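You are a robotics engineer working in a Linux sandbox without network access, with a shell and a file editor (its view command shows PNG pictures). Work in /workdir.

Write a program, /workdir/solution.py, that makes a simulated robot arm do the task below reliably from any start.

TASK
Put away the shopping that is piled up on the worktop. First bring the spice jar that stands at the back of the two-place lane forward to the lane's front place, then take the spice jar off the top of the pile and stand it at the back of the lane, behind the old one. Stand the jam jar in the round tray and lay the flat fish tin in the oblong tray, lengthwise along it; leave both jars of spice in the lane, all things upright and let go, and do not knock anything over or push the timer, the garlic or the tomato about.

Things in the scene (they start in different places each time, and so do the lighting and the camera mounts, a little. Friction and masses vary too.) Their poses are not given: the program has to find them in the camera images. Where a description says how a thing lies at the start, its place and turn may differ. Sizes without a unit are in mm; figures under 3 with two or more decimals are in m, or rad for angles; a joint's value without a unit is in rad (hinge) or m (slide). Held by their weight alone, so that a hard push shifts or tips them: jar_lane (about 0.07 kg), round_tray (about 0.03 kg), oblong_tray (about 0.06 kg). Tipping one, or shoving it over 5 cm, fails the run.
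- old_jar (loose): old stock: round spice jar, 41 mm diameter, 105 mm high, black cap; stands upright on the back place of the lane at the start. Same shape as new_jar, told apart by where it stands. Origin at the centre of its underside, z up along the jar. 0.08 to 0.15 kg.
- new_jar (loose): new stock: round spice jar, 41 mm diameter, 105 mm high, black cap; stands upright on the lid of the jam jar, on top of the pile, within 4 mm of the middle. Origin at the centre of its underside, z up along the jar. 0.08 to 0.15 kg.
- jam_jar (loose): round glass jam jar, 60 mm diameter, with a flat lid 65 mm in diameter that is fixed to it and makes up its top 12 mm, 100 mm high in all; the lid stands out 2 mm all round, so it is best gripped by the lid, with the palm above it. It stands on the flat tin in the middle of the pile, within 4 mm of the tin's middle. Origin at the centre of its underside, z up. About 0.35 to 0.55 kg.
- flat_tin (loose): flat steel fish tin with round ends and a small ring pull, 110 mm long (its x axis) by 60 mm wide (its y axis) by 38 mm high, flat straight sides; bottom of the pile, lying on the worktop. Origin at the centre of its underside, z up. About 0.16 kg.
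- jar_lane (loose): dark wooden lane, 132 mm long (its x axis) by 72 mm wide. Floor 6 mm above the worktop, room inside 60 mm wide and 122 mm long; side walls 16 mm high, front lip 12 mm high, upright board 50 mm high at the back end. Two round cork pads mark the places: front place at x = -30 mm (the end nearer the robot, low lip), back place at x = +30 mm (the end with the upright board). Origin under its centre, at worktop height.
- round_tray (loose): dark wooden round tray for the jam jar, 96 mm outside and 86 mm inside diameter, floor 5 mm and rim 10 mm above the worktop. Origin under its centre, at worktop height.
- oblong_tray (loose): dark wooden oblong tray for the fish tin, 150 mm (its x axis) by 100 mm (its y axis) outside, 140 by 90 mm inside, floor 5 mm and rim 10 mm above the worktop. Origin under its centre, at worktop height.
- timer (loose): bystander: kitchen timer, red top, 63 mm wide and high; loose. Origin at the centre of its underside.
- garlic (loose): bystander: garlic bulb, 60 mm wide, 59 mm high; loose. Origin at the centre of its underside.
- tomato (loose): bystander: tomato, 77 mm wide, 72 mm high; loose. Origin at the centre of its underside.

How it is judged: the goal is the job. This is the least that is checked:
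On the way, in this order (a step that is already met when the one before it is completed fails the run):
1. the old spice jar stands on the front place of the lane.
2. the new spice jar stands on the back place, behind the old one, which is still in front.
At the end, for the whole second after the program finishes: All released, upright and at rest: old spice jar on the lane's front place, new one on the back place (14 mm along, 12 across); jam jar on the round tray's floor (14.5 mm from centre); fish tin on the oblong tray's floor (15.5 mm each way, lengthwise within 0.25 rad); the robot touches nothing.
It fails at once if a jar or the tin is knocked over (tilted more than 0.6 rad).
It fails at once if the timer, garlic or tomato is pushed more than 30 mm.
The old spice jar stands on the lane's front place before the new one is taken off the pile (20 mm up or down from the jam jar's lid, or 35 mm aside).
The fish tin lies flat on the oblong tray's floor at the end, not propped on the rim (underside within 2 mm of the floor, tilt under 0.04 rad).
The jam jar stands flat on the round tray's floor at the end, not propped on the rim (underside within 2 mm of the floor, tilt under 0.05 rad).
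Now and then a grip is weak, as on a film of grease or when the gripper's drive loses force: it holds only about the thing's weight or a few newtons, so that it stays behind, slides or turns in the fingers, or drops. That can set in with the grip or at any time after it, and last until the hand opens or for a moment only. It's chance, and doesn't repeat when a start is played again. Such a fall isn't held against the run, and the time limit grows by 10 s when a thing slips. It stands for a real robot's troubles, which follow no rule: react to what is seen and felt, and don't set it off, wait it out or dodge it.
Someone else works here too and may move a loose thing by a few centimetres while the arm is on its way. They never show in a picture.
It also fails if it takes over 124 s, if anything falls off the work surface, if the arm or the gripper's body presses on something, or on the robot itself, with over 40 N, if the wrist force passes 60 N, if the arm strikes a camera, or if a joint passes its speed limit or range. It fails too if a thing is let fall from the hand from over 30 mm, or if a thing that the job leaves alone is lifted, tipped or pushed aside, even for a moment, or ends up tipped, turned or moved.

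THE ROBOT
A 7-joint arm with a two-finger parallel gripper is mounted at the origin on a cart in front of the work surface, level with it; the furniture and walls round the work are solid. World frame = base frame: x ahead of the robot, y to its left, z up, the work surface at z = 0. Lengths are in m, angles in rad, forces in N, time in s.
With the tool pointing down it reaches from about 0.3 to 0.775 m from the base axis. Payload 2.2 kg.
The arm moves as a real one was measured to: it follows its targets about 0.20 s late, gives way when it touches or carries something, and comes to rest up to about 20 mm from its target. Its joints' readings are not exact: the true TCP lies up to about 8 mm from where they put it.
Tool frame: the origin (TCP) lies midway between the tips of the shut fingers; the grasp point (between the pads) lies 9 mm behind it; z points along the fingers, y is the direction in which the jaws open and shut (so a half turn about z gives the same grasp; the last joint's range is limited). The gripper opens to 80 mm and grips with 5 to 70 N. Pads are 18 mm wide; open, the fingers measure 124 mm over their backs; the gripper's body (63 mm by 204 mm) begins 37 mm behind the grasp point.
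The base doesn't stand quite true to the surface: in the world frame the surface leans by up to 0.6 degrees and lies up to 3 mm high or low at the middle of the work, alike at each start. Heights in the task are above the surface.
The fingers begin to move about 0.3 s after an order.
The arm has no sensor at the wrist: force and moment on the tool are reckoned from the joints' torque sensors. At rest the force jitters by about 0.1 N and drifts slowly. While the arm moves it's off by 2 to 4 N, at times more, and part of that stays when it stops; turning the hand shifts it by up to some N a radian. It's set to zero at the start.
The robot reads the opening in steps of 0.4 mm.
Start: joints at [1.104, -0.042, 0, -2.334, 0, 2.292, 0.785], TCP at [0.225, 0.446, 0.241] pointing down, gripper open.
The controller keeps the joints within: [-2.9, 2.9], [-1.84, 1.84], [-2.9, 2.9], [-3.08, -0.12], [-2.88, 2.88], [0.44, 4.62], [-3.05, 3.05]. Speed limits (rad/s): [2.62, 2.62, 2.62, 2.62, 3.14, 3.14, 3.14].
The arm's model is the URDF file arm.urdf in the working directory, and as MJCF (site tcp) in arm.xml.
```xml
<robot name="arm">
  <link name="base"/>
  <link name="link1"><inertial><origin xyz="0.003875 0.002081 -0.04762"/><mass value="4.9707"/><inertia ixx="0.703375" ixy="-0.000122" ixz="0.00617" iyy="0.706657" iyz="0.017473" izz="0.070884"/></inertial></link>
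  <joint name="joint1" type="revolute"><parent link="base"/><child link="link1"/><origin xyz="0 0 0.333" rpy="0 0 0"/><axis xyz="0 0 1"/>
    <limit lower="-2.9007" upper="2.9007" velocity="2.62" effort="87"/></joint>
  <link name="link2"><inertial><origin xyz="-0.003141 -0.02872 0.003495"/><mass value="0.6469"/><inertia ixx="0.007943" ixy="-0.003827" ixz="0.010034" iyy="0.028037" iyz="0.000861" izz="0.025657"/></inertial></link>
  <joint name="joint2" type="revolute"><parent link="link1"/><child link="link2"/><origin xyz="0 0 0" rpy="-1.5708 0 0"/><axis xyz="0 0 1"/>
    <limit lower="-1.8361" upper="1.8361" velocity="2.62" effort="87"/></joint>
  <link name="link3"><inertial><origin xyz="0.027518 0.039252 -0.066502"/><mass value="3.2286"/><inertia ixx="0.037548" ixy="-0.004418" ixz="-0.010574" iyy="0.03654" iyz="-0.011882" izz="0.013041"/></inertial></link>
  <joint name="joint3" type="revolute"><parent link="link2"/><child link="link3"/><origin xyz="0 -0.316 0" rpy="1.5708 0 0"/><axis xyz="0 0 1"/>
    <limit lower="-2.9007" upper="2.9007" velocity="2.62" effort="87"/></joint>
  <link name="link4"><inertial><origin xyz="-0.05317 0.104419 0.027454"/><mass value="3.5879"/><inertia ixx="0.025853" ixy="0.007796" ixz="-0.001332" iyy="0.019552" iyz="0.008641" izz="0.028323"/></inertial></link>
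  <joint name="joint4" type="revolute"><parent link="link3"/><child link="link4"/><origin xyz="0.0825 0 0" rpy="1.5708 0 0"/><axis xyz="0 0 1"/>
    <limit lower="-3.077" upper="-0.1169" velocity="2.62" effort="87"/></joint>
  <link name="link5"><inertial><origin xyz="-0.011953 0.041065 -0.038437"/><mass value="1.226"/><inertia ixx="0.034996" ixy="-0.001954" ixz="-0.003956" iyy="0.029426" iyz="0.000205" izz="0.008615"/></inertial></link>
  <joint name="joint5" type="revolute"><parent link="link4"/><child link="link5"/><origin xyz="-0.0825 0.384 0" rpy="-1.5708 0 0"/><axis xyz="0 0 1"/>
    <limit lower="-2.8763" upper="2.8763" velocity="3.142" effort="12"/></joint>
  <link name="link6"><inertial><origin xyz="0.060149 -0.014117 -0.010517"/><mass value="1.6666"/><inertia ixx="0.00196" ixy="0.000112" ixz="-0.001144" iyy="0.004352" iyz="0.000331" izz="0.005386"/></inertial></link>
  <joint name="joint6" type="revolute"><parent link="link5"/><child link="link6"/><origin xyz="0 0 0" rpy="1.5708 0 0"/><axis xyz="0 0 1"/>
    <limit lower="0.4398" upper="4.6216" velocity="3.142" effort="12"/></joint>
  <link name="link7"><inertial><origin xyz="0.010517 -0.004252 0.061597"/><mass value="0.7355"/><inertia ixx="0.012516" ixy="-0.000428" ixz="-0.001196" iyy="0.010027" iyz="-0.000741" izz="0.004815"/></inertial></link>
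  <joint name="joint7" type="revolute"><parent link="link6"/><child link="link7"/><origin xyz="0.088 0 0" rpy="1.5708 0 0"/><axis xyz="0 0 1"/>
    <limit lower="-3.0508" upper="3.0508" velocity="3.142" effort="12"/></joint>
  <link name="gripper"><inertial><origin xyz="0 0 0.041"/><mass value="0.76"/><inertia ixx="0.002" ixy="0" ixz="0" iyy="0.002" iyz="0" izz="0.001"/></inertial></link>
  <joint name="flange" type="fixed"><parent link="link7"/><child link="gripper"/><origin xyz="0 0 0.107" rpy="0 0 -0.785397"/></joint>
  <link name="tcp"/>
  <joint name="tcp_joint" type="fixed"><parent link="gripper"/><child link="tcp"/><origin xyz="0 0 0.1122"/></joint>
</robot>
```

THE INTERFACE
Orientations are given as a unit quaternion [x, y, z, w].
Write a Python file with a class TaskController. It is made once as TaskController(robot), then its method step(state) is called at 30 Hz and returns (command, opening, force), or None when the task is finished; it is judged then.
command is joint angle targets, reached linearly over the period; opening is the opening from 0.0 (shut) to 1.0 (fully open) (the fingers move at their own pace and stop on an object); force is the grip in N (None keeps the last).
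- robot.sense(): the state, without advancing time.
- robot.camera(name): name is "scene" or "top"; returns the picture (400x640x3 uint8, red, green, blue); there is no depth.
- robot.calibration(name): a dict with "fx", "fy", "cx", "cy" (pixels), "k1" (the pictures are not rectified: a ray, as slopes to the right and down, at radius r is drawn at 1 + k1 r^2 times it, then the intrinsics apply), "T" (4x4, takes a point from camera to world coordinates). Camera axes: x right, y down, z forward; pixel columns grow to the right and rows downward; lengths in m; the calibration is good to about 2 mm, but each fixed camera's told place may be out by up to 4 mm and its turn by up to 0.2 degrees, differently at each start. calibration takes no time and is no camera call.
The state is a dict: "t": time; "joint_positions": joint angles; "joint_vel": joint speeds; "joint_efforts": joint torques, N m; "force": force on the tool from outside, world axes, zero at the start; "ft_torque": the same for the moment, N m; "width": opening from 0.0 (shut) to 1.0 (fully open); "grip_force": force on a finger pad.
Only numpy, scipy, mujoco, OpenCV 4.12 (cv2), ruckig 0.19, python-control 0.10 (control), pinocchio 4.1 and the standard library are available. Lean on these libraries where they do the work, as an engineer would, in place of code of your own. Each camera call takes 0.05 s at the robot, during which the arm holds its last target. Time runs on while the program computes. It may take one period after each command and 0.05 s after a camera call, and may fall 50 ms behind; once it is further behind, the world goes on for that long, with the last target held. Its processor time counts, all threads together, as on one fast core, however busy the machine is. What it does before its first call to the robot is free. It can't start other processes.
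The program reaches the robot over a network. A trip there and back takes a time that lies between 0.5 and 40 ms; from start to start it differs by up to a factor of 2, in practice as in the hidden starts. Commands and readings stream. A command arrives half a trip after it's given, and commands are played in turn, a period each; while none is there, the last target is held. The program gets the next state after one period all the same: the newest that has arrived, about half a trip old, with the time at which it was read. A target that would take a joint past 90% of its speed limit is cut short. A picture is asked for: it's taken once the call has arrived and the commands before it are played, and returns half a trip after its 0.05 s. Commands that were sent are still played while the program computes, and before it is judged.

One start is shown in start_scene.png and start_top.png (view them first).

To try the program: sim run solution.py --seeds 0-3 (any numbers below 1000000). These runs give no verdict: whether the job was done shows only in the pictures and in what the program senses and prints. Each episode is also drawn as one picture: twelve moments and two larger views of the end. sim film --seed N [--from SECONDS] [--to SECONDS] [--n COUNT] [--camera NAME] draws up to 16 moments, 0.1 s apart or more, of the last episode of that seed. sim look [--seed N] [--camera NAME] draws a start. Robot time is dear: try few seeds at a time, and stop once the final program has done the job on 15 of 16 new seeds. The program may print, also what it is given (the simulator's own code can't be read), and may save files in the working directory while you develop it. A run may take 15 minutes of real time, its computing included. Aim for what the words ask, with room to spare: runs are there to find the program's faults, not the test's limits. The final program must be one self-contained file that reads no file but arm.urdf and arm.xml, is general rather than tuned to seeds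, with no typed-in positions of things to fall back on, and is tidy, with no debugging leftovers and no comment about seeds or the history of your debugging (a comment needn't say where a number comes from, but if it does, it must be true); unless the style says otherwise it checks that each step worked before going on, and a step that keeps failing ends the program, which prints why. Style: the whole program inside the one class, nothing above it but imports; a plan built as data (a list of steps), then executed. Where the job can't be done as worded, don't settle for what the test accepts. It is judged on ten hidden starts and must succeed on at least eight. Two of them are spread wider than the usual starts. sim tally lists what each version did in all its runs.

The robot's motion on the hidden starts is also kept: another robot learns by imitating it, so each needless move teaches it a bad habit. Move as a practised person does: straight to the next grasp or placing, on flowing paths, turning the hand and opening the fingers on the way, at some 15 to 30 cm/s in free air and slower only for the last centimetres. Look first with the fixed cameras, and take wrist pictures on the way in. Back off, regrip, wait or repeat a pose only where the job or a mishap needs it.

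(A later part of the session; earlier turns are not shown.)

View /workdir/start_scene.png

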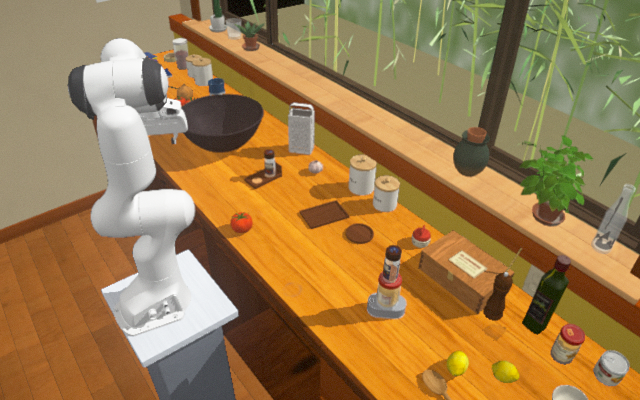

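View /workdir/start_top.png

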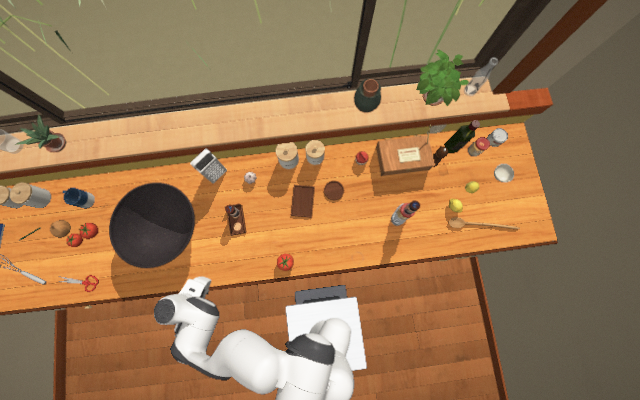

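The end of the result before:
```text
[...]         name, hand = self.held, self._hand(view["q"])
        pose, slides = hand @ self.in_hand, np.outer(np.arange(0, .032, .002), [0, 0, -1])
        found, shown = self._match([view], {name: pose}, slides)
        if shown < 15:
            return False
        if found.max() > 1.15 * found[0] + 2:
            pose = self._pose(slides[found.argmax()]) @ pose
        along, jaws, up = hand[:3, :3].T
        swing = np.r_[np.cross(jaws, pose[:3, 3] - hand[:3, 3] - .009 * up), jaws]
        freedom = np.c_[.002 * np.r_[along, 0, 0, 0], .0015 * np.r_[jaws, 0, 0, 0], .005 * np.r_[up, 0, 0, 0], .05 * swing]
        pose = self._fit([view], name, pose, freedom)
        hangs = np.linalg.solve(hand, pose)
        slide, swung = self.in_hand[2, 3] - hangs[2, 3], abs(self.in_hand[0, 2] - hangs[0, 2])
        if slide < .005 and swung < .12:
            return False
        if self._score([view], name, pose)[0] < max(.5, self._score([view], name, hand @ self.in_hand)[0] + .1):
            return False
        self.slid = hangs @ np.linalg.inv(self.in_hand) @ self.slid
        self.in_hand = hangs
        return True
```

```bash
cd /workdir; sed -n '/def _approach/,$p' dev/p_job.py
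```

```bash
cd /workdir; cat dev/p_move.py; wc -l solution.py; awk 'length>120{print FILENAME": "FNR": "length}' dev/p_*.py; sim tally | tail -3
```

```text
    def _approach(self, name, aim, above, earlier=()):
        """Sets off for a height above aim(), watching the named thing and earlier steps' work. Returns any trouble."""
        goal = aim()
        begin, end = self._travel(goal + self.UP * above)
        last = max(end - .75, self._end_time() - .85)
        moments = [*np.arange(last - .8, begin + .3, -.8)[::-1], last]
        if self.held and np.linalg.norm((goal - self._here())[:2]) < .08:
            moments = []    # a short hop goes by the look that came just before it
        lost = []
        for moment in moments:
            if trouble := (yield from self._until(moment)):
                return trouble
            views = yield from self._look()
            if self.held and (self._has_slid(views[0]) or self._mishap()):
                return self._mishap() or self.SLIPPING
            yield
            watched = [name] + [step["thing"] for step in earlier]
            lost = yield from self._track(views, {other for thing in watched for other in self._neighbours(thing)})
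            if not all(map(self._is_done, earlier)):
                return "the step before has come undone"
            change = np.linalg.norm((aim() - goal) * self.LENGTHS)
            if change > .012:
                self._say(f"{name} has moved by {1000 * change:.0f} mm")
                if self._end_time() > self._soon() + self.RAMP:
                    self._brake()
                return self.MOVED
        if trouble := (yield from self._until(self._end_time() - .5)):
            return trouble
        while self._now() < self._end_time() + .3 and np.linalg.norm((self._here() - self._path(self._now()))[:2]) > .006:
            yield
        return f"{name} is not where it was" if name in lost else None

    def _note_bump(self):
        """Remembers an obstacle under that end of the hand's body which the moment on the tool points to."""
        hand = self._hand(self.state["joint_positions"])
        moment = self.state["ft_torque"] @ hand[:3, 0]
        if abs(moment) > .06 * max(self.state["force"][2], 3):
            points = [hand @ [x, np.sign(moment) * .095, .065, 1] for x in (-.02, -.01, 0, .01, .02)]
            self.bumps = np.vstack([self.bumps, np.array(points)[:, :3]])

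    def _line_up(self, goal):
        """Corrects the hand's level place. Returns the time from which it may sink."""
        shift = (goal - self._end()) * self.LEVEL
        self._add(self._stroke(shift, self._soon(), self.SPEED, .25))
        return self._soon() + min(.2, 15 * np.linalg.norm(shift[:2]))

    def _reach(self, step):
        """Brings the open fingers down round a thing. Returns any trouble."""
        name = step["thing"]
        self.opening, self.force = step["opening"], step["force"]
        self.taken_from = None
        earlier = self.PLAN[:self.PLAN.index(step)][-1:]
        for _ in range(self.TRIES):
            self.grasp = self._choose_grasp(step)
            yield
            trouble = yield from self._approach(name, lambda: self._grasp_place(step), self.grasp["depth"] + .028, earlier)
            if trouble != self.MOVED:
                break
        return trouble or (yield from self._close_in(step))

    def _close_in(self, step):
        """The last centimetres to the grasp. It returns early, as the fingers are slow to start."""
        goal = self._grasp_place(step)
        start = self._line_up(goal)
        tight = self._crowding(goal[None], step["opening"], [step["thing"]])[0] > .009
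        self._add(self._stroke(goal - self._end(), start, .075 if tight else np.clip(2 * (self._end() - goal)[2], .11, .18)))
        while self._now() < self._end_time() - .35:
            if self._here()[2] - self._path(self._now())[2] > .008:
                self._note_bump()
                self._stand_at(self._here())
                return "the hand came down on something"
            yield
        return None

    def _transfer(self, step):
        """Grips a thing and stands it on its place; if it slips, puts it down and grips anew. Returns any trouble."""
        name = step["thing"]
        for _ in range(self.TRIES):
            trouble = (yield from self._grip(step)) or (yield from self._deliver(step))
            while trouble == self.SLIPPING and (yield from self._holds_again()):
                trouble = yield from self._deliver(step)
            if trouble != self.SLIPPING:
                return trouble
            self._say(f"{name}: {trouble}, putting it down")
            if trouble := (yield from self._land(step)):
                return trouble
            yield from self._let_go(step)
            views = yield from self._look()
            lost = yield from self._track(views, self._neighbours(name))
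            if self._is_done(step):
                return None
            if name in lost or not self._straddles(step):
                return "not between the fingers any more"
            self.grasp["yaw"] = self._end()[3]
            if trouble := (yield from self._close_in(step)):
                return trouble
        return "keeps slipping"

    def _straddles(self, step):
        """Whether the open hand can get to its grasp without rising."""
        away = (self._grasp_place(step) - self._end()) * [1, 1, 0, 0, .06]
        return np.linalg.norm(away) < .010 and self._crowding(self._end()[None], step["opening"], [step["thing"]])[0] < .08

    def _holds_again(self):
        """Slows to a stop. Returns whether the grip faltered only for a moment, with the thing still as it was."""
        felt = self._mishap() == self.SLIPPING
        self._brake()
        deadline = self._now() + .2
        while felt and self._mishap() and self._now() < deadline:
            yield
        if not felt or self._mishap():
            return False
        views = yield from self._look(("scene",))
        return not (self._has_slid(views[0]) or self._mishap())

    def _grip(self, step):
        """Shuts the fingers, starts lifting and looks whether the thing comes along. Returns any trouble."""
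        name = step["thing"]
        self.stacked.pop(name, None)
        self.opening = self._width_of(name) - .014
        deadline, gaps = self._now() + 2, []
        while self._now() < deadline and self.state["grip_force"] < .85 * self.force:
            gaps.append(self._gap())
            if len(gaps) > 5 and gaps[-6] - gaps[-1] < .0005 and gaps[-1] < gaps[0] - .003:
                break
            yield
        if abs(self._gap() - self._width_of(name)) > .007:
            return f"the fingers shut to {1000 * self._gap():.0f} mm"
        self.held, self.slid = name, np.eye(4)
        self.taken_from, self.taken_at = self.poses.pop(name), np.array(self.state["joint_positions"])
        self.last_felt = self.taken_at
        self._reckon_hold()
        if self._mishap():
            return self._mishap()
        self.load = step["weight"]
        self._add(self._stroke(self.UP * .032, self._soon(), .07))
        if trouble := (yield from self._until(self._end_time() - .48)):
            self.load = 0.0
            return trouble
        views = yield from self._look(("scene",))
        if self._mishap() or self._has_slid(views[0]):
            return self._mishap() or self.SLIPPING
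        if np.linalg.norm((self._place_of(step) - self.taken_from)[:2, 3]) < .1:
            yield from self._track(views, self._neighbours(step["holder"]))
        return None

    def _deliver(self, step):
        """Carries the held thing to its place and lowers it until it stands. Returns any trouble."""
        for _ in range(self.TRIES):
            self.touching, self.load = False, step["weight"]
            release = self._choose_release(step)
            trouble = yield from self._approach(step["holder"], lambda: self._release_place(step, release), .026)
            if trouble == self.MOVED:
                continue
            goal = self._release_place(step, release)
            if trouble := trouble or (yield from self._set_down(goal)):
                return trouble
            if self._here()[2] - goal[2] < .004:
                return None
            views = yield from self._look()
            self._has_slid(views[0])
            yield from self._track(views, self._neighbours(step["holder"]))
            short = self._here() - self._release_place(step, release)
            if np.linalg.norm(short[:2]) < .007 and short[2] < .013:
                return None
            self._say(f"{self.held} was stopped short of its place")
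            self._note_bump()
        return "could not be stood on its place"

    def _landing(self, step):
        """The handiest place to put the held thing down: its own, the one it came from, or free worktop."""
        here = self._end()
        steps = np.arange(-.16, .17, .02)
        free = self._place_for(self._pose((*here[:2], 0)), here[3]) + [(x, y, 0, 0, 0) for x in steps for y in steps]
        free = free[(free[:, 0] > self.AREA[0] + .06) & (np.hypot(free[:, 0], free[:, 1]) < .72)]
        back = self._coordinates(self._hand(self.taken_at)) - self.UP * self.slid[2, 3]
        places = np.vstack([self._release_place(step, self._choose_release(step)), back, free])
        cost = np.linalg.norm((places - here) * self.LENGTHS, axis=1)
        cost[0] -= .04
        if len(free) and cost[:2].min() > .06:
            points = self._obstacles()
            points = points[np.linalg.norm(points[:, :2] - here[:2], axis=1) < .3]
            for block in [*self._hand_blocks(step["opening"]), self._held_block()]:
                in_the_way = points[points[:, 2] > free[0, 2] + block[4] - .015]
                cost[2:] += self._distances(free, block, in_the_way)[0].min(1, initial=1) < .025
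            for pose in self.poses.values():
                cost[2:] += np.linalg.norm(free[:, :2] - pose[:2, 3], axis=1) < .07
        cost[2:] += .06
        return places[np.argmin(cost)]

    def _land(self, step):
        """Puts the held thing down as soon as can be done. Returns any trouble."""
        goal = self._landing(step)
        if np.linalg.norm((goal - self._end()) * self.LENGTHS) > .006:
            self._travel(goal + self.UP * .022)
            if trouble := (yield from self._until(self._end_time() - .5, [self.DROPPED])):
                return trouble
        just_lifted = np.linalg.norm((goal - self._coordinates(self._hand(self.taken_at)))[:2]) < .001
        return (yield from self._set_down(goal, .002 if just_lifted else .008))

    def _set_down(self, goal, past=.010):
        """Lowers the held thing to goal, or up to past below it, until the hand is stopped. Returns any trouble."""
        start = self._line_up(goal)
        height = self._end()[2] - goal[2]
        quick = self._stroke(-self.UP * max(height - .016, 0), start, .17)
        slow = self._stroke(-self.UP * max(min(height, .016) + past, 0), max(start, quick[1, 0] - .05), self.CREEP, .3)
        self._add(np.vstack([quick, slow]))
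        recent = []
        while self._now() < self._end_time():
            if self._mishap() == self.DROPPED:
                return self.DROPPED
            yield
            recent = recent[-2:] + [(self._here()[2], self._path(self._now())[2])]
            (was, wanted_was), (z, wanted) = recent[0], recent[-1]
            behind = z - wanted > (.0025 if z - goal[2] < .007 else .007)
            if self._now() > start + .2 and behind and was - z < .3 * (wanted_was - wanted):
                break
        self._stand_at(self._here())
        self.touching, self.load = True, 0.0
        return None

    def _let_go(self, step):
        """Opens the fingers and notes where the thing should now stand."""
        name = step["thing"]
        if self.held:
            pose = self._hand(self.last_felt) @ self.in_hand
            self.poses[name] = self._pose((*pose[:2, 3], self._resting_height(name, pose[:3, 3])), self._yaw(pose))
        self.held, self.load, self.opening = None, 0.0, step["opening"]
        deadline = self._now() + 1.5
        while self._gap() < self._width_of(name) + .003 and self._now() < deadline:
            yield
        self.touching = False

    def _withdraw(self, step, trouble):
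        """Lets go, lifts the hand clear and looks at the result. Returns the name of a thing that has gone."""
        name = step["thing"]
        self._brake()
        if trouble and self.held and trouble != self.DROPPED:
            self.touching = False
            trouble = (yield from self._land(step)) or trouble
        if trouble == self.DROPPED:
            self._brake()
            self._add(self._stroke(self.UP * .015, self._soon(), .1, .2))
        yield from self._let_go(step)
        finished = all(map(self._is_done, self.PLAN))
        rise = max(self.poses[name][2, 3] + self._height_of(name) + (.07 if finished else .035) - self._end()[2], 0)
        self._add(self._stroke(self.UP * rise, self._soon(), .16))
        if trouble or finished:
            yield from self._until(self._end_time() - .35)
        views = yield from self._look()
        lost = yield from self._track(views, list(self.poses))
        for other in lost:
            if (other == name or trouble) and not (yield from self._find_again(other)):
                return other
        self._map_clutter(views)
        yield
        return None

    def _find_again(self, name):
        """Lifts the hand out of the cameras' way and searches widely for a thing. Returns whether it was found."""
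        self._add(self._stroke(self.UP * max(.32 - self._end()[2], 0), self._soon(), .24))
        yield from self._until(self._end_time() - .2)
        views = yield from self._look()
        last, trials = self.poses[name], []
        starts = [self._pose((*last[:2, 3], 0), self._yaw(last) + turn)
                  for turn in ((0,) if name in self.ROUND else (0, 1.05, -1.05))]
        if name not in self.FLOORS:
            starts += [pose for pose in (last, self.taken_from) if pose is not None]
        for start in starts:
            pose = yield from self._seek(views, name, start, .14)
            trials.append((self._score(views, name, pose)[0], pose))
        score, self.poses[name] = max(trials, key=lambda trial: trial[0])
        return score > .55
```

```text

    # ------------------------------------------------------------------ moving
    # A place of the hand is (x, y, z, yaw, lean), and its path is a sum of strokes. A stroke is two smooth changes
    # of velocity, so strokes can overlap, be added while others run, or be cut short, and the path stays smooth.

    def _coordinates(self, pose):
        """The place of a hand pose, with the yaw on the turn that the last joint is on."""
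        q = self.state["joint_positions"]
        near = q[0] + q[2] - q[6] + np.pi / 4
        return np.r_[pose[:3, 3], near + self._wrap(self._yaw(pose) - near, 2 * np.pi), np.arcsin(pose[2, 1])]

    def _here(self):
        return self._coordinates(self._hand(self.state["joint_positions"]))

    def _now(self):
        """The path's clock, which waits when the commands have been held up."""
        return self.state["t"] - self.held_up

    def _soon(self):
        """The earliest time at which the path can still be changed."""
        return self._now() + self.DELAY + .03

    def _gap(self):
        return self.state["width"] * .080

    def _stand_at(self, place):
        self.origin, self.changes = np.array(place), np.zeros((0, 7))

    @staticmethod
    def _covered(changes, times):
        """The way covered at the given times by velocity changes, each (time, ramp, velocity)."""
        age, ramp = np.subtract.outer(times, changes[:, 0]), changes[:, 1]
        u = np.clip(age / ramp, 0, 1)
        return (ramp * (u ** 3 - u ** 4 / 2) + np.maximum(age - ramp, 0)) @ changes[:, 2:]

    def _path(self, times):
        return self.origin + self._covered(self.changes, times)

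    def _end_time(self):
        return np.max(self.changes[:, 0] + self.changes[:, 1], initial=0)

    def _end(self):
        return self._path(self._end_time())

    def _stroke(self, shift, start, speed, ramp=RAMP):
        shift = np.asarray(shift, float)
        cruise = max(np.linalg.norm(shift[:3]) / speed, abs(shift[3]) / self.TURN_RATE, abs(shift[4]) / .6, .8 * ramp)
        return np.array([[start, ramp, *(shift / cruise)], [start + cruise, ramp, *(-shift / cruise)]])

    def _add(self, stroke):
        if self._end_time() < self._now():
            self._stand_at(self._end())
        self.changes = np.vstack([self.changes, stroke])

    def _brake(self):
        begun = self.changes[self.changes[:, 0] < self._soon()]
        velocity = begun[:, 2:].sum(0)
        ramp = np.clip(1.4 * np.linalg.norm(velocity * [1, 1, 1, .2, .2]), .1, .35)
        self.changes = np.vstack([begun, [self._soon(), ramp, *-velocity]])

    def _joints_for(self, place, q):
        """Joint readings that put the hand at a place, with the elbow upright."""
        goal = np.linalg.solve(self._base(), self._pose(place[:3], *place[3:]))
        q = q.copy()
        for _ in range(3):
            pose, jacobian = self._kinematics(q + self.arm_error[6:])
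            square = np.vstack([jacobian, np.eye(7)[2]])
            miss = np.r_[self._difference(goal, pose), -q[2]]
            q += np.linalg.solve(square.T @ square + 1e-5 * np.eye(7), square.T @ miss)
        return np.clip(q, self.LOWER, self.UPPER), jacobian

    @staticmethod
    def _difference(goal, pose):
        return np.r_[goal[:3, 3] - pose[:3, 3], cv2.Rodrigues(goal[:3, :3] @ pose[:3, :3].T)[0].ravel()]

    def _steer(self):
        """Joint targets that make the soft, late arm keep to the path."""
        now = self._now()
        wanted = self._path(now)
        miss = self._difference(self._pose(wanted[:3], *wanted[3:]), self._hand(self.state["joint_positions"]))
        if self.touching:
            miss[:] = 0
        beyond = miss - np.clip(miss, -np.repeat([.0003, .003], 3), np.repeat([.0003, .003], 3))
        limit = np.repeat([.02, .08], 3)
        self.push = np.clip(self.push + 2.5 * beyond * min(now - self.steered_at, .1), -limit, limit)
        self.steered_at = now

        dt = .04
        before, place, after = self._path(now + self.DELAY + self.lead + np.array([-dt, 0, dt]))
        self.q, jacobian = self._joints_for(place, self.q)
        to_joints = np.linalg.inv(np.vstack([jacobian, np.eye(7)[2]]))[:, :6]
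        per_place = np.c_[to_joints[:, [0, 1, 2, 5]], to_joints[:, 3:5] @ [np.cos(place[3]), np.sin(place[3])]]
        rate = per_place @ (after - before) / (2 * dt)
        acceleration = per_place @ (after - 2 * place + before) / dt ** 2
        inertial = np.zeros(7)
        mujoco.mj_makeM(self.model, self.data)
        mujoco.mj_mulM(self.model, self.data, inertial, acceleration)
        torque = (inertial + (self.JOINT_DAMPER + jacobian.T @ self.TOOL_DAMPER @ jacobian) @ rate
                  + self.FRICTION * np.tanh((rate + 1.5 * to_joints @ beyond) / .015)
                  + jacobian[2] * (self.SAG + self.load))
        spring = self.JOINT_SPRING + jacobian.T @ self.TOOL_SPRING @ jacobian
        correction = self.push + .5 * np.clip(miss, -limit, limit)
        return np.clip(self.q + np.linalg.solve(spring, torque) + to_joints @ correction, self.LOWER, self.UPPER)

    def _obstacles(self, without=()):
        """Points (x, y, height) on the tops of the things and the clutter."""
        grid = self._grid(.01, 0)
        points = [np.c_[grid[self.clutter > 0][:, :2], self.clutter[self.clutter > 0]], self.bumps]
        for name, pose in self.poses.items():
            if name not in without:
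                for part in self.SHAPES[name]:
                    rim = self._prism(part)[0][::2]
                    points.append(np.c_[rim, np.full(len(rim), part[6])] @ pose[:3, :3].T + pose[:3, 3])
        return np.vstack(points)

    def _hand_blocks(self, opening):
        """The hand as blocks: (x, half length, half width, corner radius, height of the underside)."""
        return [(0, .028, .102, .012, .046), (0, .011, opening / 2 + .020, .002, 0)]

    def _held_block(self):
        _, _, a, b, r = self.SHAPES[self.held][-1][:5]
        return self.in_hand[0, 3], a + .001, b + .001, r, self.in_hand[2, 3]

    @staticmethod
    def _distances(places, block, points):
        """From a block of the hand, at each place, to each point: the level distance, and the underside's height there."""
        x, a, b, r, bottom = block
        dx, dy = points[:, 0] - places[:, :1], points[:, 1] - places[:, 1:2]
        c, s, lean = np.cos(places[:, 3:4]), np.sin(places[:, 3:4]), places[:, 4:]
        side = c * dy - s * dx + bottom * np.sin(lean)
        b = b * np.cos(lean) + .04 * np.maximum(-np.sign(side) * np.sin(lean), 0)
        u, v = abs(c * dx + s * dy - x) - a + r, abs(side) - b + r
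        level = np.hypot(np.maximum(u, 0), np.maximum(v, 0)) + np.minimum(np.maximum(u, v), 0) - r
        return level, bottom * np.cos(lean) + np.clip(side, -b, b) * np.tan(lean)

    def _travel(self, goal):
        """Lays an arc over whatever is in the way, to a stop above goal. Returns when the level part starts and ends."""
        start, now = self._end(), self._soon()
        shift = (goal - start) * self.LEVEL
        across = self._stroke(shift, 0, self.SPEED)
        times = np.linspace(0, across[1, 0] + self.RAMP, 40)
        places = start + self._covered(across, times)
        gone = np.linalg.norm((places - start) * self.LENGTHS, axis=1)
        margin = np.minimum(.004 + .2 * gone, .035)
        blocks = self._hand_blocks(max(self.opening, self._gap()))
        if self.held:
            blocks.append(self._held_block())
        points = self._obstacles()
        floor = np.full(len(times), min(start[2], goal[2]))
        for block in blocks:
            level, underside = self._distances(places, block, points)
            needed = np.where(level < margin[:, None], points[:, 2] - underside, -block[4])
            floor = np.maximum(floor, needed.max(1) + self.CLEARANCE)
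        last = max(goal[2], floor[-1])
        top = max(floor.max(), start[2], last)
        floor = np.where(gone > .002, floor - .004, -1)

        def clears(stroke, begin):
            return (self._path(begin + times)[:, 2] + self._covered(stroke, begin + times)[:, 2] >= floor).all()

        def earliest(test, first):
            return next((t for t in first + np.arange(0, 4, .05) if test(t)), first + 4)

        # Rise and fall as gently as can be done without losing time.
        speeds = [speed for speed in (.06, .09, .13, .18, .24) if speed * times[-1] > .7 * abs(top - start[2])] + [.24]
        rises = [self._stroke(self.UP * (top - start[2]), now, speed) for speed in speeds]
        begins = [earliest(lambda t: clears(rise, t), now) for rise in rises]
        begin = min(begins)
        self._add(rises[begins.index(begin)])
        self._add(self._stroke(shift, begin, self.SPEED))
        falls = []
        for speed in (.06, .09, .13, .18, .24):
            def fall(t):
                return self._stroke(self.UP * (last - top), t, speed)
            first = max(now, begin + times[-1] - fall(0)[1, 0] - self.RAMP + .1)
            falls.append(fall(earliest(lambda t: clears(fall(t), begin), first)))
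        self._add(min(falls, key=lambda stroke: round(stroke[1, 0], 2)))
        return begin, begin + times[-1]
1294 solution.py
dev/p_job.py: 101: 128
dev/p_job.py: 103: 127
dev/p_job.py: 106: 124
dev/p_job.py: 176: 122
dev/p_job.py: 203: 123
dev/p_job.py: 213: 125
dev/p_job.py: 249: 123
dev/p_move.py: 126: 123
dev/p_move.py: 137: 121
dev/p_see.py: 253: 130
dev/p_see.py: 267: 122
dev/p_see.py: 301: 124
dev/p_see.py: 388: 121
dev/p_track.py: 28: 129
dev/p_track.py: 35: 124
dev/p_track.py: 176: 123
version 10, dev/logged.py: 1 runs, on seeds 23; peak wrist force 8 N, highest fall 0 mm, largest shift of a thing to be left alone 0 mm
version 11, dev/logged.py: 6 runs, on seeds 30-35; peak wrist force 10 N, highest fall 0 mm, largest shift of a thing to be left alone 0 mm
The program as it stands hasn't run.
```

```bash
cd /workdir && cat dev/ed.py && cat -n dev/p_head.py dev/p_job.py
```

```bash
cd /workdir && cat -n dev/p_move.py
```

```bash
cd /workdir && cat -n dev/p_see.py
```

```bash
cd /workdir && cat -n dev/p_track.py; sim tally | tail -40
```

```text
def sub(f,a,b):
    s=open(f).read();assert s.count(a)==1,(f,a,s.count(a));open(f,'w').write(s.replace(a,b))
def cut(f,a,b,new):
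    s=open(f).read();i=s.index(a);j=s.index(b,i) if b else len(s);open(f,'w').write(s[:i]+new+s[j:])
J,S,T,H,M='dev/p_job.py','dev/p_see.py','dev/p_track.py','dev/p_head.py','dev/p_move.py'
     1	import cv2
     2	import mujoco
     3	import numpy as np
     4	
     5	
     6	class TaskController:
     7	    """Puts the shopping away, using two fixed cameras and the arm's own sense of touch.
     8	
     9	    Poses are 4x4 matrices in the worktop's frame: the world frame, trued to the surface.
    10	    The job is the list PLAN. It is carried out by generators that yield once a control period.
    11	    """
    12	
    13	    # Each step takes a thing to a place (x along the holder) and says how near (along, across) is good enough.
    14	    # depth: how far the fingertips reach below the thing's top; weight: what is expected of it, in N;
    15	    # aside: a bias along the holder, away from the lane's board.
    16	    PLAN = [
    17	        {"thing": "old_jar", "holder": "jar_lane", "x": -.030, "within": (.009, .008),
    18	         "depth": .034, "opening": .072, "force": 40, "weight": 1.1},
    19	        {"thing": "new_jar", "holder": "jar_lane", "x": .030, "within": (.009, .008), "aside": -.002,
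    20	         "depth": .034, "opening": .072, "force": 40, "weight": 1.1},
    21	        {"thing": "jam_jar", "holder": "round_tray", "x": 0, "within": (.008, .008),
    22	         "depth": .020, "opening": .080, "force": 68, "weight": 4.4},
    23	        {"thing": "flat_tin", "holder": "oblong_tray", "x": 0, "within": (.012, .012),
    24	         "depth": .022, "opening": .080, "force": 45, "weight": 1.6},
    25	    ]
    26	    TRIES = 5
    27	    SLIPPING, DROPPED, MOVED = "slipping in the fingers", "dropped", "the goal does not stay put"
    28	
    29	    # A shape is a list of upright prisms with rounded corners:
    30	    # (x, y, half length, half width, corner radius, bottom, top, colour that sets it off).
    31	    DARK, PALE, RED, LIGHT = range(4)
    32	    BLENDS_IN = np.array([1.15, .55, .4, 9])    # against a background with more of its colour, an edge doesn't show
    33	    SPICE_JAR = [(0, 0, .0205, .0205, .0205, 0, .082, PALE), (0, 0, .020, .020, .020, .0855, .1045, DARK)]
    34	    SHAPES = {
    35	        "old_jar": SPICE_JAR,
    36	        "new_jar": SPICE_JAR,
    37	        "jam_jar": [(0, 0, .0305, .0305, .0305, 0, .088, PALE), (0, 0, .0325, .0325, .0325, .0895, .1005, RED)],
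    38	        "flat_tin": [(0, 0, .055, .030, .030, 0, .038, PALE)],
    39	        "jar_lane": [(0, 0, .066, .036, .001, 0, .015, DARK), (.0635, 0, .0025, .036, .001, 0, .050, DARK),
    40	                     (-.030, 0, .019, .019, .019, .006, .0065, LIGHT)],
    41	        "round_tray": [(0, 0, .048, .048, .048, 0, .010, DARK)],
    42	        "oblong_tray": [(0, 0, .075, .050, .001, 0, .010, DARK)],
    43	    }
    44	    FLOORS = {"jar_lane": .006, "round_tray": .005, "oblong_tray": .005}
    45	    ROUND = ("old_jar", "new_jar", "jam_jar", "round_tray")
    46	    # The arm's own marks: a fingertip (from its gripping face), the lower edge of the hand's body,
    47	    # and the dark cap on top of the wrist, placed in link 6's frame.
    48	    FINGERTIP = [(0, .0108, .0093, .005, .002, .0015, .020, PALE)]
    49	    PALM = [(0, 0, .0187, .0972, .012, .0487, .0492, PALE)]
    50	    WRIST_CAP = [(0, 0, .0305, .0335, .0305, 0, .0005, DARK)]
    51	    WRIST_CAP_POSE = np.array([[1, 0, 0, .091], [0, 0, 1, .068], [0, -1, 0, .003], [0, 0, 0, 1]])
    52	
    53	    CAMERAS = ("scene", "top")
    54	    AREA = (.30, .90, -.62, .62)    # the part of the worktop that is looked at: x from, to; y from, to
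    55	    CELL = .004                     # grid step of the views from above
    56	    EDGE_NOISE = .7                 # pixels
    57	    SHUTTER = .055                  # age of a picture when it arrives
    58	
    59	    # How the arm follows its targets: springs and dampers in the joints and at the tool, dry friction, a delay.
    60	    JOINT_SPRING = np.diag([40, 30, 50, 25, 35, 25, 10.])
    61	    JOINT_DAMPER = np.diag([4.5, 6, 5, 5.5, 3, 2.5, 1.2])
    62	    TOOL_SPRING = np.diag([400, 400, 400, 15, 15, 15.])
    63	    TOOL_DAMPER = np.diag([37, 37, 37, 2, 2, 2.])
    64	    FRICTION = np.array([.75, .95, 0, .9, .3, .5, .33])
    65	    SAG = 3.4                       # N by which the empty hand is heavier than the servo allows for
    66	    DELAY = .12
    67	    LOWER = np.array([-2.85, -1.8, -2.85, -3.04, -2.83, .48, -3.0])
    68	    UPPER = np.array([2.85, 1.8, 2.85, -.16, 2.83, 4.58, 3.0])
    69	
    70	    SPEED, TURN_RATE, CREEP = .28, 1.4, .035
    71	    RAMP = .4                       # time taken to change speed
    72	    CLEARANCE = .018
    73	    LEVEL = np.array([1, 1, 0, 1, 1])
    74	    UP = np.array([0, 0, 1, 0, 0])
    75	    LENGTHS = np.array([1, 1, 0, .06, .06])     # how far a change of place moves the fingers sideways
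    76	
    77	    def __init__(self, robot):
    78	        cv2.setNumThreads(1)
    79	        for _ in range(2):
    80	            np.ones(3_000_000)      # touches working memory now, so that its first use doesn't hold up a move
    81	        self.robot = robot
    82	        self.model = mujoco.MjModel.from_xml_path("arm.xml")
    83	        self.data = mujoco.MjData(self.model)
    84	        self.prisms = {}
    85	        self.scratch = np.ones((4, 400, 640), np.float32)
    86	        self.maps = {camera: np.ones((4 * 400, 640), np.float32) for camera in self.CAMERAS}
    87	        self.middle = np.array([.55, 0, 0])
    88	        self.lenses = {camera: dict(robot.calibration(camera)) for camera in self.CAMERAS}
    89	        self.swell = {camera: np.zeros(4) for camera in self.CAMERAS}   # pixels by which each colour bleeds
    90	        self.arm_error = np.zeros(13)       # twist of the base, then the offsets of the joint readings
    91	        self.arm_doubt = np.diag([.003] * 3 + [.003] * 3 + [.005] * 7) ** 2
    92	        self.poses = {}                     # where each thing stands
    93	        self.stacked = {"new_jar": "jam_jar"}
    94	        self.clutter = np.zeros(self._grid(.01, 0).shape[:2])           # heights of everything else
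    95	        self.grasp = None
    96	        self.held, self.in_hand = None, None    # the thing in the hand and its pose there
    97	        self.taken_from, self.taken_at = None, None     # where that thing stood, and the joints then
    98	        self.last_felt = None               # the joints when it was last felt between the fingers
    99	        self.slid = np.eye(4)               # how it has since moved in the hand
   100	        self.bumps = np.zeros((0, 3))       # obstacles known only by touch
   101	
   102	        self.state, self.held_up = robot.sense(), 0.0
   103	        self.q = np.array(self.state["joint_positions"])
   104	        self._stand_at(self._coordinates(self._hand(self.q)))
   105	        self.push = np.zeros(6)             # integral of the tracking error
   106	        self.steered_at = self.state["t"]
   107	        self.touching = False
   108	        self.load, self.lead = 0.0, 0.0
   109	        self.opening, self.force = .080, 40
   110	        self.job = self._run_plan()
   111	
   112	    def step(self, state):
   113	        self.held_up += max(state["t"] - self.state["t"] - .07, 0)
   114	        self.state = state
   115	        if state["grip_force"] > 1 and self._mishap() != self.DROPPED:
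   116	            self.last_felt = state["joint_positions"]
   117	        if next(self.job, "finished") == "finished":
   118	            return None
   119	        return self._steer(), self.opening / .080, self.force
   120	
   121	    # ------------------------------------------------------------------ the job
   122	
   123	    def _say(self, text):
   124	        print(f"{self.state['t']:5.1f} s: {text}")
   125	
   126	    def _run_plan(self):
   127	        """Does the first step of the plan that the cameras don't show done, until there is none."""
   128	        for _ in range(3):
   129	            views = yield from self._look()
   130	            missing = self._survey(views)
   131	            if not missing:
   132	                break
   133	            self.poses = {}
   134	        else:
   135	            return self._say(f"stopped: cannot find {', '.join(missing)}")
   136	        self._map_clutter(views)
   137	        self._stand_at(self._here())
   138	        yield
   139	
   140	        tries = {step["thing"]: 0 for step in self.PLAN}
   141	        while step := next((step for step in self.PLAN if not self._is_done(step)), None):
   142	            name = step["thing"]
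   143	            tries[name] += 1
   144	            if tries[name] > self.TRIES:
   145	                self._say(f"stopped: {name} is not in its place after {self.TRIES} tries")
   146	                break
   147	            trouble = (yield from self._reach(step)) or (yield from self._transfer(step))
   148	            if trouble:
   149	                self._say(f"{name}: {trouble}")
   150	            if gone := (yield from self._withdraw(step, trouble)):
   151	                self._say(f"stopped: {gone} is not to be seen standing upright")
   152	                break
   153	        else:
   154	            self._say("all put away; off their places by (along, across, mm): " + ", ".join(
   155	                f"{step['thing']} {np.round(1000 * self._offset(step)[:2], 1)}" for step in self.PLAN))
   156	        yield from self._until(self._end_time() + .1)
   157	
   158	    def _place_of(self, step):
   159	        return self.poses[step["holder"]] @ self._pose((step["x"], 0, self.FLOORS[step["holder"]]))
   160	
   161	    def _offset(self, step):
   162	        """How a thing stands relative to its place: along, across, up and turn."""
   163	        relative = np.linalg.solve(self._place_of(step), self.poses[step["thing"]])
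   164	        return np.r_[relative[:3, 3], 0 if step["thing"] in self.ROUND else self._wrap(self._yaw(relative))]
   165	
   166	    def _is_done(self, step):
   167	        return (abs(self._offset(step)) < [*step["within"], .003, .16]).all()
   168	
   169	    def _width_of(self, name):
   170	        return 2 * self.SHAPES[name][-1][3]
   171	
   172	    def _height_of(self, name):
   173	        return self.SHAPES[name][-1][6]
   174	
   175	    def _mishap(self):
   176	        """What the fingers feel to be wrong with the grip, if anything."""
   177	        if self.held and self._gap() < self._width_of(self.held) - .007:
   178	            return self.DROPPED
   179	        if self.held and self.state["grip_force"] < .8 * self.force:
   180	            return self.SLIPPING
   181	        return None
   182	
   183	    def _until(self, time, heed=(SLIPPING, DROPPED)):
   184	        """Lets the path run until a time, or until a mishap that is to be heeded, which is returned."""
   185	        while self._mishap() not in heed:
   186	            if self._now() >= time:
   187	                return None
   188	            yield
   189	        return self._mishap()
   190	
   191	    def _neighbours(self, name):
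   192	        """A thing and those that stand on or under it."""
   193	        return [other for other, pose in self.poses.items() if np.linalg.norm((pose - self.poses[name])[:2, 3]) < .07]
   194	
   195	    def _crowding(self, places, opening, without):
   196	        """For each place of the hand, how far it comes within 15 mm of anything; the last 5 mm count fivefold."""
   197	        points, worst = self._obstacles(without), 0
   198	        near = np.linalg.norm(points[:, :2] - places[0, :2], axis=1) < .16
   199	        points = points[near & (points[:, 2] > places[:, 2].min() - .008)]
   200	        for block in self._hand_blocks(opening):
   201	            level, underside = self._distances(places, block, points)
   202	            free = np.maximum(level, places[:, 2:3] + underside - points[:, 2] + .007)
   203	            worst = np.maximum(worst, .015 - free.min(1, initial=1))
   204	        return worst + 4 * np.maximum(worst - .010, 0)
   205	
   206	    def _choose_grasp(self, step):
   207	        """The grasp with the most room at both ends and the least turning."""
   208	        name, pose, target = step["thing"], self.poses[step["thing"]], self._place_of(step)
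   209	        now, full = self._end()[3], step["depth"]
   210	        if name in self.ROUND:
   211	            yaws = now + np.arange(-6, 7) * np.pi / 12
   212	            if step["holder"] not in self.ROUND:
   213	                yaws = now + self._wrap(self._yaw(target) - now) + np.arange(-6, 7) * np.pi / 8
   214	            options = [(first, second, 0, depth, 0) for first in yaws for second in yaws
   215	                       for depth in {full, min(full, .025), .017}]
   216	        else:
   217	            lie = now + self._wrap(self._yaw(pose) - now)
   218	            options = [(yaw, yaw + self._wrap(self._yaw(target) - yaw), shift, depth, lean)
   219	                       for yaw in lie + np.array([0, -np.pi, np.pi]) for shift in (0, -.007, .007, -.014, .014)
   220	                       for depth, lean in [(full, 0), (.018, 0), (.014, 0), (.02, -.15), (.02, .15), (.018, -.28), (.018, .28)]]
   221	        first, second, shift, depth, lean = np.array(options).T
   222	        cost = .002 * (abs(first - now) + 1.1 * abs(second - first)) + .15 * abs(shift) + .3 * (full - depth) + .02 * abs(lean)
   223	        if step["holder"] not in self.ROUND:
   224	            cost += .004 * abs(self._wrap(second - self._yaw(target)))
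   225	        for end, yaw, tilt, worth in ((pose, first, lean, 1), (target, second, 0 * lean, 1 if name in self.ROUND else .15)):
   226	            places = np.c_[end[0, 3] + shift * np.cos(yaw), end[1, 3] + shift * np.sin(yaw),
   227	                           end[2, 3] + self._height_of(name) - depth, yaw, tilt]
   228	            distinct, which = np.unique(places, axis=0, return_inverse=True)
   229	            last_joint = np.arctan2(end[1, 3], end[0, 3]) - yaw + np.pi / 4
   230	            cost += worth * self._crowding(distinct, step["opening"], [name])[which] + (abs(last_joint) > 2.7)
   231	        return dict(zip(("yaw", "release yaw", "shift", "depth", "lean"), options[np.argmin(cost)]))
   232	
   233	    def _grasp_place(self, step):
   234	        name, grasp = step["thing"], self.grasp
   235	        pose, yaw = self.poses[name], grasp["yaw"]
   236	        if name not in self.ROUND:
   237	            yaw += self._wrap(self._yaw(pose) - yaw)
   238	        point = self._pose(pose[:3, 3], yaw) @ [grasp["shift"], 0, self._height_of(name) - grasp["depth"], 1]
   239	        return np.r_[point[:3], yaw, grasp["lean"]]
   240	
   241	    def _place_for(self, pose, yaw, tilt=0.0):
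< truncated lines 247-290 >
...if not all(map(self._is_done, earlier)):
   286	                return "the step before has come undone"
   287	            change = np.linalg.norm((aim() - goal) * self.LENGTHS)
   288	            if change > .012:
   289	                self._say(f"{name} has moved by {1000 * change:.0f} mm")
   290	                if self._end_time() > self._soon() + self.RAMP:
   291	                    self._brake()
   292	                return self.MOVED
   293	        if trouble := (yield from self._until(self._end_time() - .5)):
   294	            return trouble
   295	        while self._now() < self._end_time() + .3 and np.linalg.norm((self._here() - self._path(self._now()))[:2]) > .006:
   296	            yield
   297	        return f"{name} is not where it was" if name in lost else None
   298	
   299	    def _note_bump(self):
   300	        """Remembers an obstacle under that end of the hand's body which the moment on the tool points to."""
   301	        hand = self._hand(self.state["joint_positions"])
   302	        moment = self.state["ft_torque"] @ hand[:3, 0]
   303	        if abs(moment) > .06 * max(self.state["force"][2], 3):
   304	            points = [hand @ [x, np.sign(moment) * .095, .065, 1] for x in (-.02, -.01, 0, .01, .02)]
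   305	            self.bumps = np.vstack([self.bumps, np.array(points)[:, :3]])
   306	
   307	    def _line_up(self, goal):
   308	        """Corrects the hand's level place. Returns the time from which it may sink."""
   309	        shift = (goal - self._end()) * self.LEVEL
   310	        self._add(self._stroke(shift, self._soon(), self.SPEED, .25))
   311	        return self._soon() + min(.2, 15 * np.linalg.norm(shift[:2]))
   312	
   313	    def _reach(self, step):
   314	        """Brings the open fingers down round a thing. Returns any trouble."""
   315	        name = step["thing"]
   316	        self.opening, self.force = step["opening"], step["force"]
   317	        self.taken_from = None
   318	        earlier = self.PLAN[:self.PLAN.index(step)][-1:]
   319	        for _ in range(self.TRIES):
   320	            self.grasp = self._choose_grasp(step)
   321	            yield
   322	            trouble = yield from self._approach(name, lambda: self._grasp_place(step), self.grasp["depth"] + .028, earlier)
   323	            if trouble != self.MOVED:
   324	                break
   325	        return trouble or (yield from self._close_in(step))
   326	
   327	    def _close_in(self, step):
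   328	        """The last centimetres to the grasp. It returns early, as the fingers are slow to start."""
   329	        goal = self._grasp_place(step)
   330	        start = self._line_up(goal)
   331	        tight = self._crowding(goal[None], step["opening"], [step["thing"]])[0] > .009
   332	        self._add(self._stroke(goal - self._end(), start, .075 if tight else np.clip(2 * (self._end() - goal)[2], .11, .18)))
   333	        while self._now() < self._end_time() - .35:
   334	            if self._here()[2] - self._path(self._now())[2] > .008:
   335	                self._note_bump()
   336	                self._stand_at(self._here())
   337	                return "the hand came down on something"
   338	            yield
   339	        return None
   340	
   341	    def _transfer(self, step):
   342	        """Grips a thing and stands it on its place; if it slips, puts it down and grips anew. Returns any trouble."""
   343	        name = step["thing"]
   344	        for _ in range(self.TRIES):
   345	            trouble = (yield from self._grip(step)) or (yield from self._deliver(step))
   346	            while trouble == self.SLIPPING and (yield from self._holds_again()):
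   347	                trouble = yield from self._deliver(step)
   348	            if trouble != self.SLIPPING:
   349	                return trouble
   350	            self._say(f"{name}: {trouble}, putting it down")
   351	            if trouble := (yield from self._land(step)):
   352	                return trouble
   353	            yield from self._let_go(step)
   354	            views = yield from self._look()
   355	            lost = yield from self._track(views, self._neighbours(name))
   356	            if self._is_done(step):
   357	                return None
   358	            if name in lost or not self._straddles(step):
   359	                return "not between the fingers any more"
   360	            self.grasp["yaw"] = self._end()[3]
   361	            if trouble := (yield from self._close_in(step)):
   362	                return trouble
   363	        return "keeps slipping"
   364	
   365	    def _straddles(self, step):
   366	        """Whether the open hand can get to its grasp without rising."""
   367	        away = (self._grasp_place(step) - self._end()) * [1, 1, 0, 0, .06]
   368	        return np.linalg.norm(away) < .010 and self._crowding(self._end()[None], step["opening"], [step["thing"]])[0] < .08
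   369	
   370	    def _holds_again(self):
   371	        """Slows to a stop. Returns whether the grip faltered only for a moment, with the thing still as it was."""
   372	        felt = self._mishap() == self.SLIPPING
   373	        self._brake()
   374	        deadline = self._now() + .2
   375	        while felt and self._mishap() and self._now() < deadline:
   376	            yield
   377	        if not felt or self._mishap():
   378	            return False
   379	        views = yield from self._look(("scene",))
   380	        return not (self._has_slid(views[0]) or self._mishap())
   381	
   382	    def _grip(self, step):
   383	        """Shuts the fingers, starts lifting and looks whether the thing comes along. Returns any trouble."""
   384	        name = step["thing"]
   385	        self.stacked.pop(name, None)
   386	        self.opening = self._width_of(name) - .014
   387	        deadline, gaps = self._now() + 2, []
   388	        while self._now() < deadline and self.state["grip_force"] < .85 * self.force:
   389	            gaps.append(self._gap())
   390	            if len(gaps) > 5 and gaps[-6] - gaps[-1] < .0005 and gaps[-1] < gaps[0] - .003:
   391	                break
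   392	            yield
   393	        if abs(self._gap() - self._width_of(name)) > .007:
   394	            return f"the fingers shut to {1000 * self._gap():.0f} mm"
   395	        self.held, self.slid = name, np.eye(4)
   396	        self.taken_from, self.taken_at = self.poses.pop(name), np.array(self.state["joint_positions"])
   397	        self.last_felt = self.taken_at
   398	        self._reckon_hold()
   399	        if self._mishap():
   400	            return self._mishap()
   401	        self.load = step["weight"]
   402	        self._add(self._stroke(self.UP * .032, self._soon(), .07))
   403	        if trouble := (yield from self._until(self._end_time() - .48)):
   404	            self.load = 0.0
   405	            return trouble
   406	        views = yield from self._look(("scene",))
   407	        if self._mishap() or self._has_slid(views[0]):
   408	            return self._mishap() or self.SLIPPING
   409	        if np.linalg.norm((self._place_of(step) - self.taken_from)[:2, 3]) < .1:
   410	            yield from self._track(views, self._neighbours(step["holder"]))
   411	        return None
   412	
   413	    def _deliver(self, step):
   414	        """Carries the held thing to its place and lowers it until it stands. Returns any trouble."""
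   415	        for _ in range(self.TRIES):
   416	            self.touching, self.load = False, step["weight"]
   417	            release = self._choose_release(step)
   418	            trouble = yield from self._approach(step["holder"], lambda: self._release_place(step, release), .026)
   419	            if trouble == self.MOVED:
   420	                continue
   421	            goal = self._release_place(step, release)
   422	            if trouble := trouble or (yield from self._set_down(goal)):
   423	                return trouble
   424	            if self._here()[2] - goal[2] < .004:
   425	                return None
   426	            views = yield from self._look()
   427	            self._has_slid(views[0])
   428	            yield from self._track(views, self._neighbours(step["holder"]))
   429	            short = self._here() - self._release_place(step, release)
   430	            if np.linalg.norm(short[:2]) < .007 and short[2] < .013:
   431	                return None
   432	            self._say(f"{self.held} was stopped short of its place")
   433	            self._note_bump()
   434	        return "could not be stood on its place"
   435	
   436	    def _landing(self, step):
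   437	        """The handiest place to put the held thing down: its own, the one it came from, or free worktop."""
   438	        here = self._end()
   439	        steps = np.arange(-.16, .17, .02)
   440	        free = self._place_for(self._pose((*here[:2], 0)), here[3]) + [(x, y, 0, 0, 0) for x in steps for y in steps]
   441	        free = free[(free[:, 0] > self.AREA[0] + .06) & (np.hypot(free[:, 0], free[:, 1]) < .72)]
   442	        back = self._coordinates(self._hand(self.taken_at)) - self.UP * self.slid[2, 3]
   443	        places = np.vstack([self._release_place(step, self._choose_release(step)), back, free])
   444	        cost = np.linalg.norm((places - here) * self.LENGTHS, axis=1)
   445	        cost[0] -= .04
   446	        if len(free) and cost[:2].min() > .06:
   447	            points = self._obstacles()
   448	            points = points[np.linalg.norm(points[:, :2] - here[:2], axis=1) < .3]
   449	            for block in [*self._hand_blocks(step["opening"]), self._held_block()]:
   450	                in_the_way = points[points[:, 2] > free[0, 2] + block[4] - .015]
   451	                cost[2:] += self._distances(free, block, in_the_way)[0].min(1, initial=1) < .025
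   452	            for pose in self.poses.values():
   453	                cost[2:] += np.linalg.norm(free[:, :2] - pose[:2, 3], axis=1) < .07
   454	        cost[2:] += .06
   455	        return places[np.argmin(cost)]
   456	
   457	    def _land(self, step):
   458	        """Puts the held thing down as soon as can be done. Returns any trouble."""
   459	        goal = self._landing(step)
   460	        if np.linalg.norm((goal - self._end()) * self.LENGTHS) > .006:
   461	            self._travel(goal + self.UP * .022)
   462	            if trouble := (yield from self._until(self._end_time() - .5, [self.DROPPED])):
   463	                return trouble
   464	        just_lifted = np.linalg.norm((goal - self._coordinates(self._hand(self.taken_at)))[:2]) < .001
   465	        return (yield from self._set_down(goal, .002 if just_lifted else .008))
   466	
   467	    def _set_down(self, goal, past=.010):
   468	        """Lowers the held thing to goal, or up to past below it, until the hand is stopped. Returns any trouble."""
   469	        start = self._line_up(goal)
   470	        height = self._end()[2] - goal[2]
   471	        quick = self._stroke(-self.UP * max(height - .016, 0), start, .17)
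   472	        slow = self._stroke(-self.UP * max(min(height, .016) + past, 0), max(start, quick[1, 0] - .05), self.CREEP, .3)
   473	        self._add(np.vstack([quick, slow]))
   474	        recent = []
   475	        while self._now() < self._end_time():
   476	            if self._mishap() == self.DROPPED:
   477	                return self.DROPPED
   478	            yield
   479	            recent = recent[-2:] + [(self._here()[2], self._path(self._now())[2])]
   480	            (was, wanted_was), (z, wanted) = recent[0], recent[-1]
   481	            behind = z - wanted > (.0025 if z - goal[2] < .007 else .007)
   482	            if self._now() > start + .2 and behind and was - z < .3 * (wanted_was - wanted):
   483	                break
   484	        self._stand_at(self._here())
   485	        self.touching, self.load = True, 0.0
   486	        return None
   487	
   488	    def _let_go(self, step):
   489	        """Opens the fingers and notes where the thing should now stand."""
   490	        name = step["thing"]
   491	        if self.held:
   492	            pose = self._hand(self.last_felt) @ self.in_hand
   493	            self.poses[name] = self._pose((*pose[:2, 3], self._resting_height(name, pose[:3, 3])), self._yaw(pose))
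   494	        self.held, self.load, self.opening = None, 0.0, step["opening"]
   495	        deadline = self._now() + 1.5
   496	        while self._gap() < self._width_of(name) + .003 and self._now() < deadline:
   497	            yield
   498	        self.touching = False
   499	
   500	    def _withdraw(self, step, trouble):
   501	        """Lets go, lifts the hand clear and looks at the result. Returns the name of a thing that has gone."""
   502	        name = step["thing"]
   503	        self._brake()
   504	        if trouble and self.held and trouble != self.DROPPED:
   505	            self.touching = False
   506	            trouble = (yield from self._land(step)) or trouble
   507	        if trouble == self.DROPPED:
   508	            self._brake()
   509	            self._add(self._stroke(self.UP * .015, self._soon(), .1, .2))
   510	        yield from self._let_go(step)
   511	        finished = all(map(self._is_done, self.PLAN))
   512	        rise = max(self.poses[name][2, 3] + self._height_of(name) + (.07 if finished else .035) - self._end()[2], 0)
   513	        self._add(self._stroke(self.UP * rise, self._soon(), .16))
   514	        if trouble or finished:
   515	            yield from self._until(self._end_time() - .35)
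   516	        views = yield from self._look()
   517	        lost = yield from self._track(views, list(self.poses))
   518	        for other in lost:
   519	            if (other == name or trouble) and not (yield from self._find_again(other)):
   520	                return other
   521	        self._map_clutter(views)
   522	        yield
   523	        return None
   524	
   525	    def _find_again(self, name):
   526	        """Lifts the hand out of the cameras' way and searches widely for a thing. Returns whether it was found."""
   527	        self._add(self._stroke(self.UP * max(.32 - self._end()[2], 0), self._soon(), .24))
   528	        yield from self._until(self._end_time() - .2)
   529	        views = yield from self._look()
   530	        last, trials = self.poses[name], []
   531	        starts = [self._pose((*last[:2, 3], 0), self._yaw(last) + turn)
   532	                  for turn in ((0,) if name in self.ROUND else (0, 1.05, -1.05))]
   533	        if name not in self.FLOORS:
   534	            starts += [pose for pose in (last, self.taken_from) if pose is not None]
   535	        for start in starts:
   536	            pose = yield from self._seek(views, name, start, .14)
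   537	            trials.append((self._score(views, name, pose)[0], pose))
   538	        score, self.poses[name] = max(trials, key=lambda trial: trial[0])
   539	        return score > .55
```

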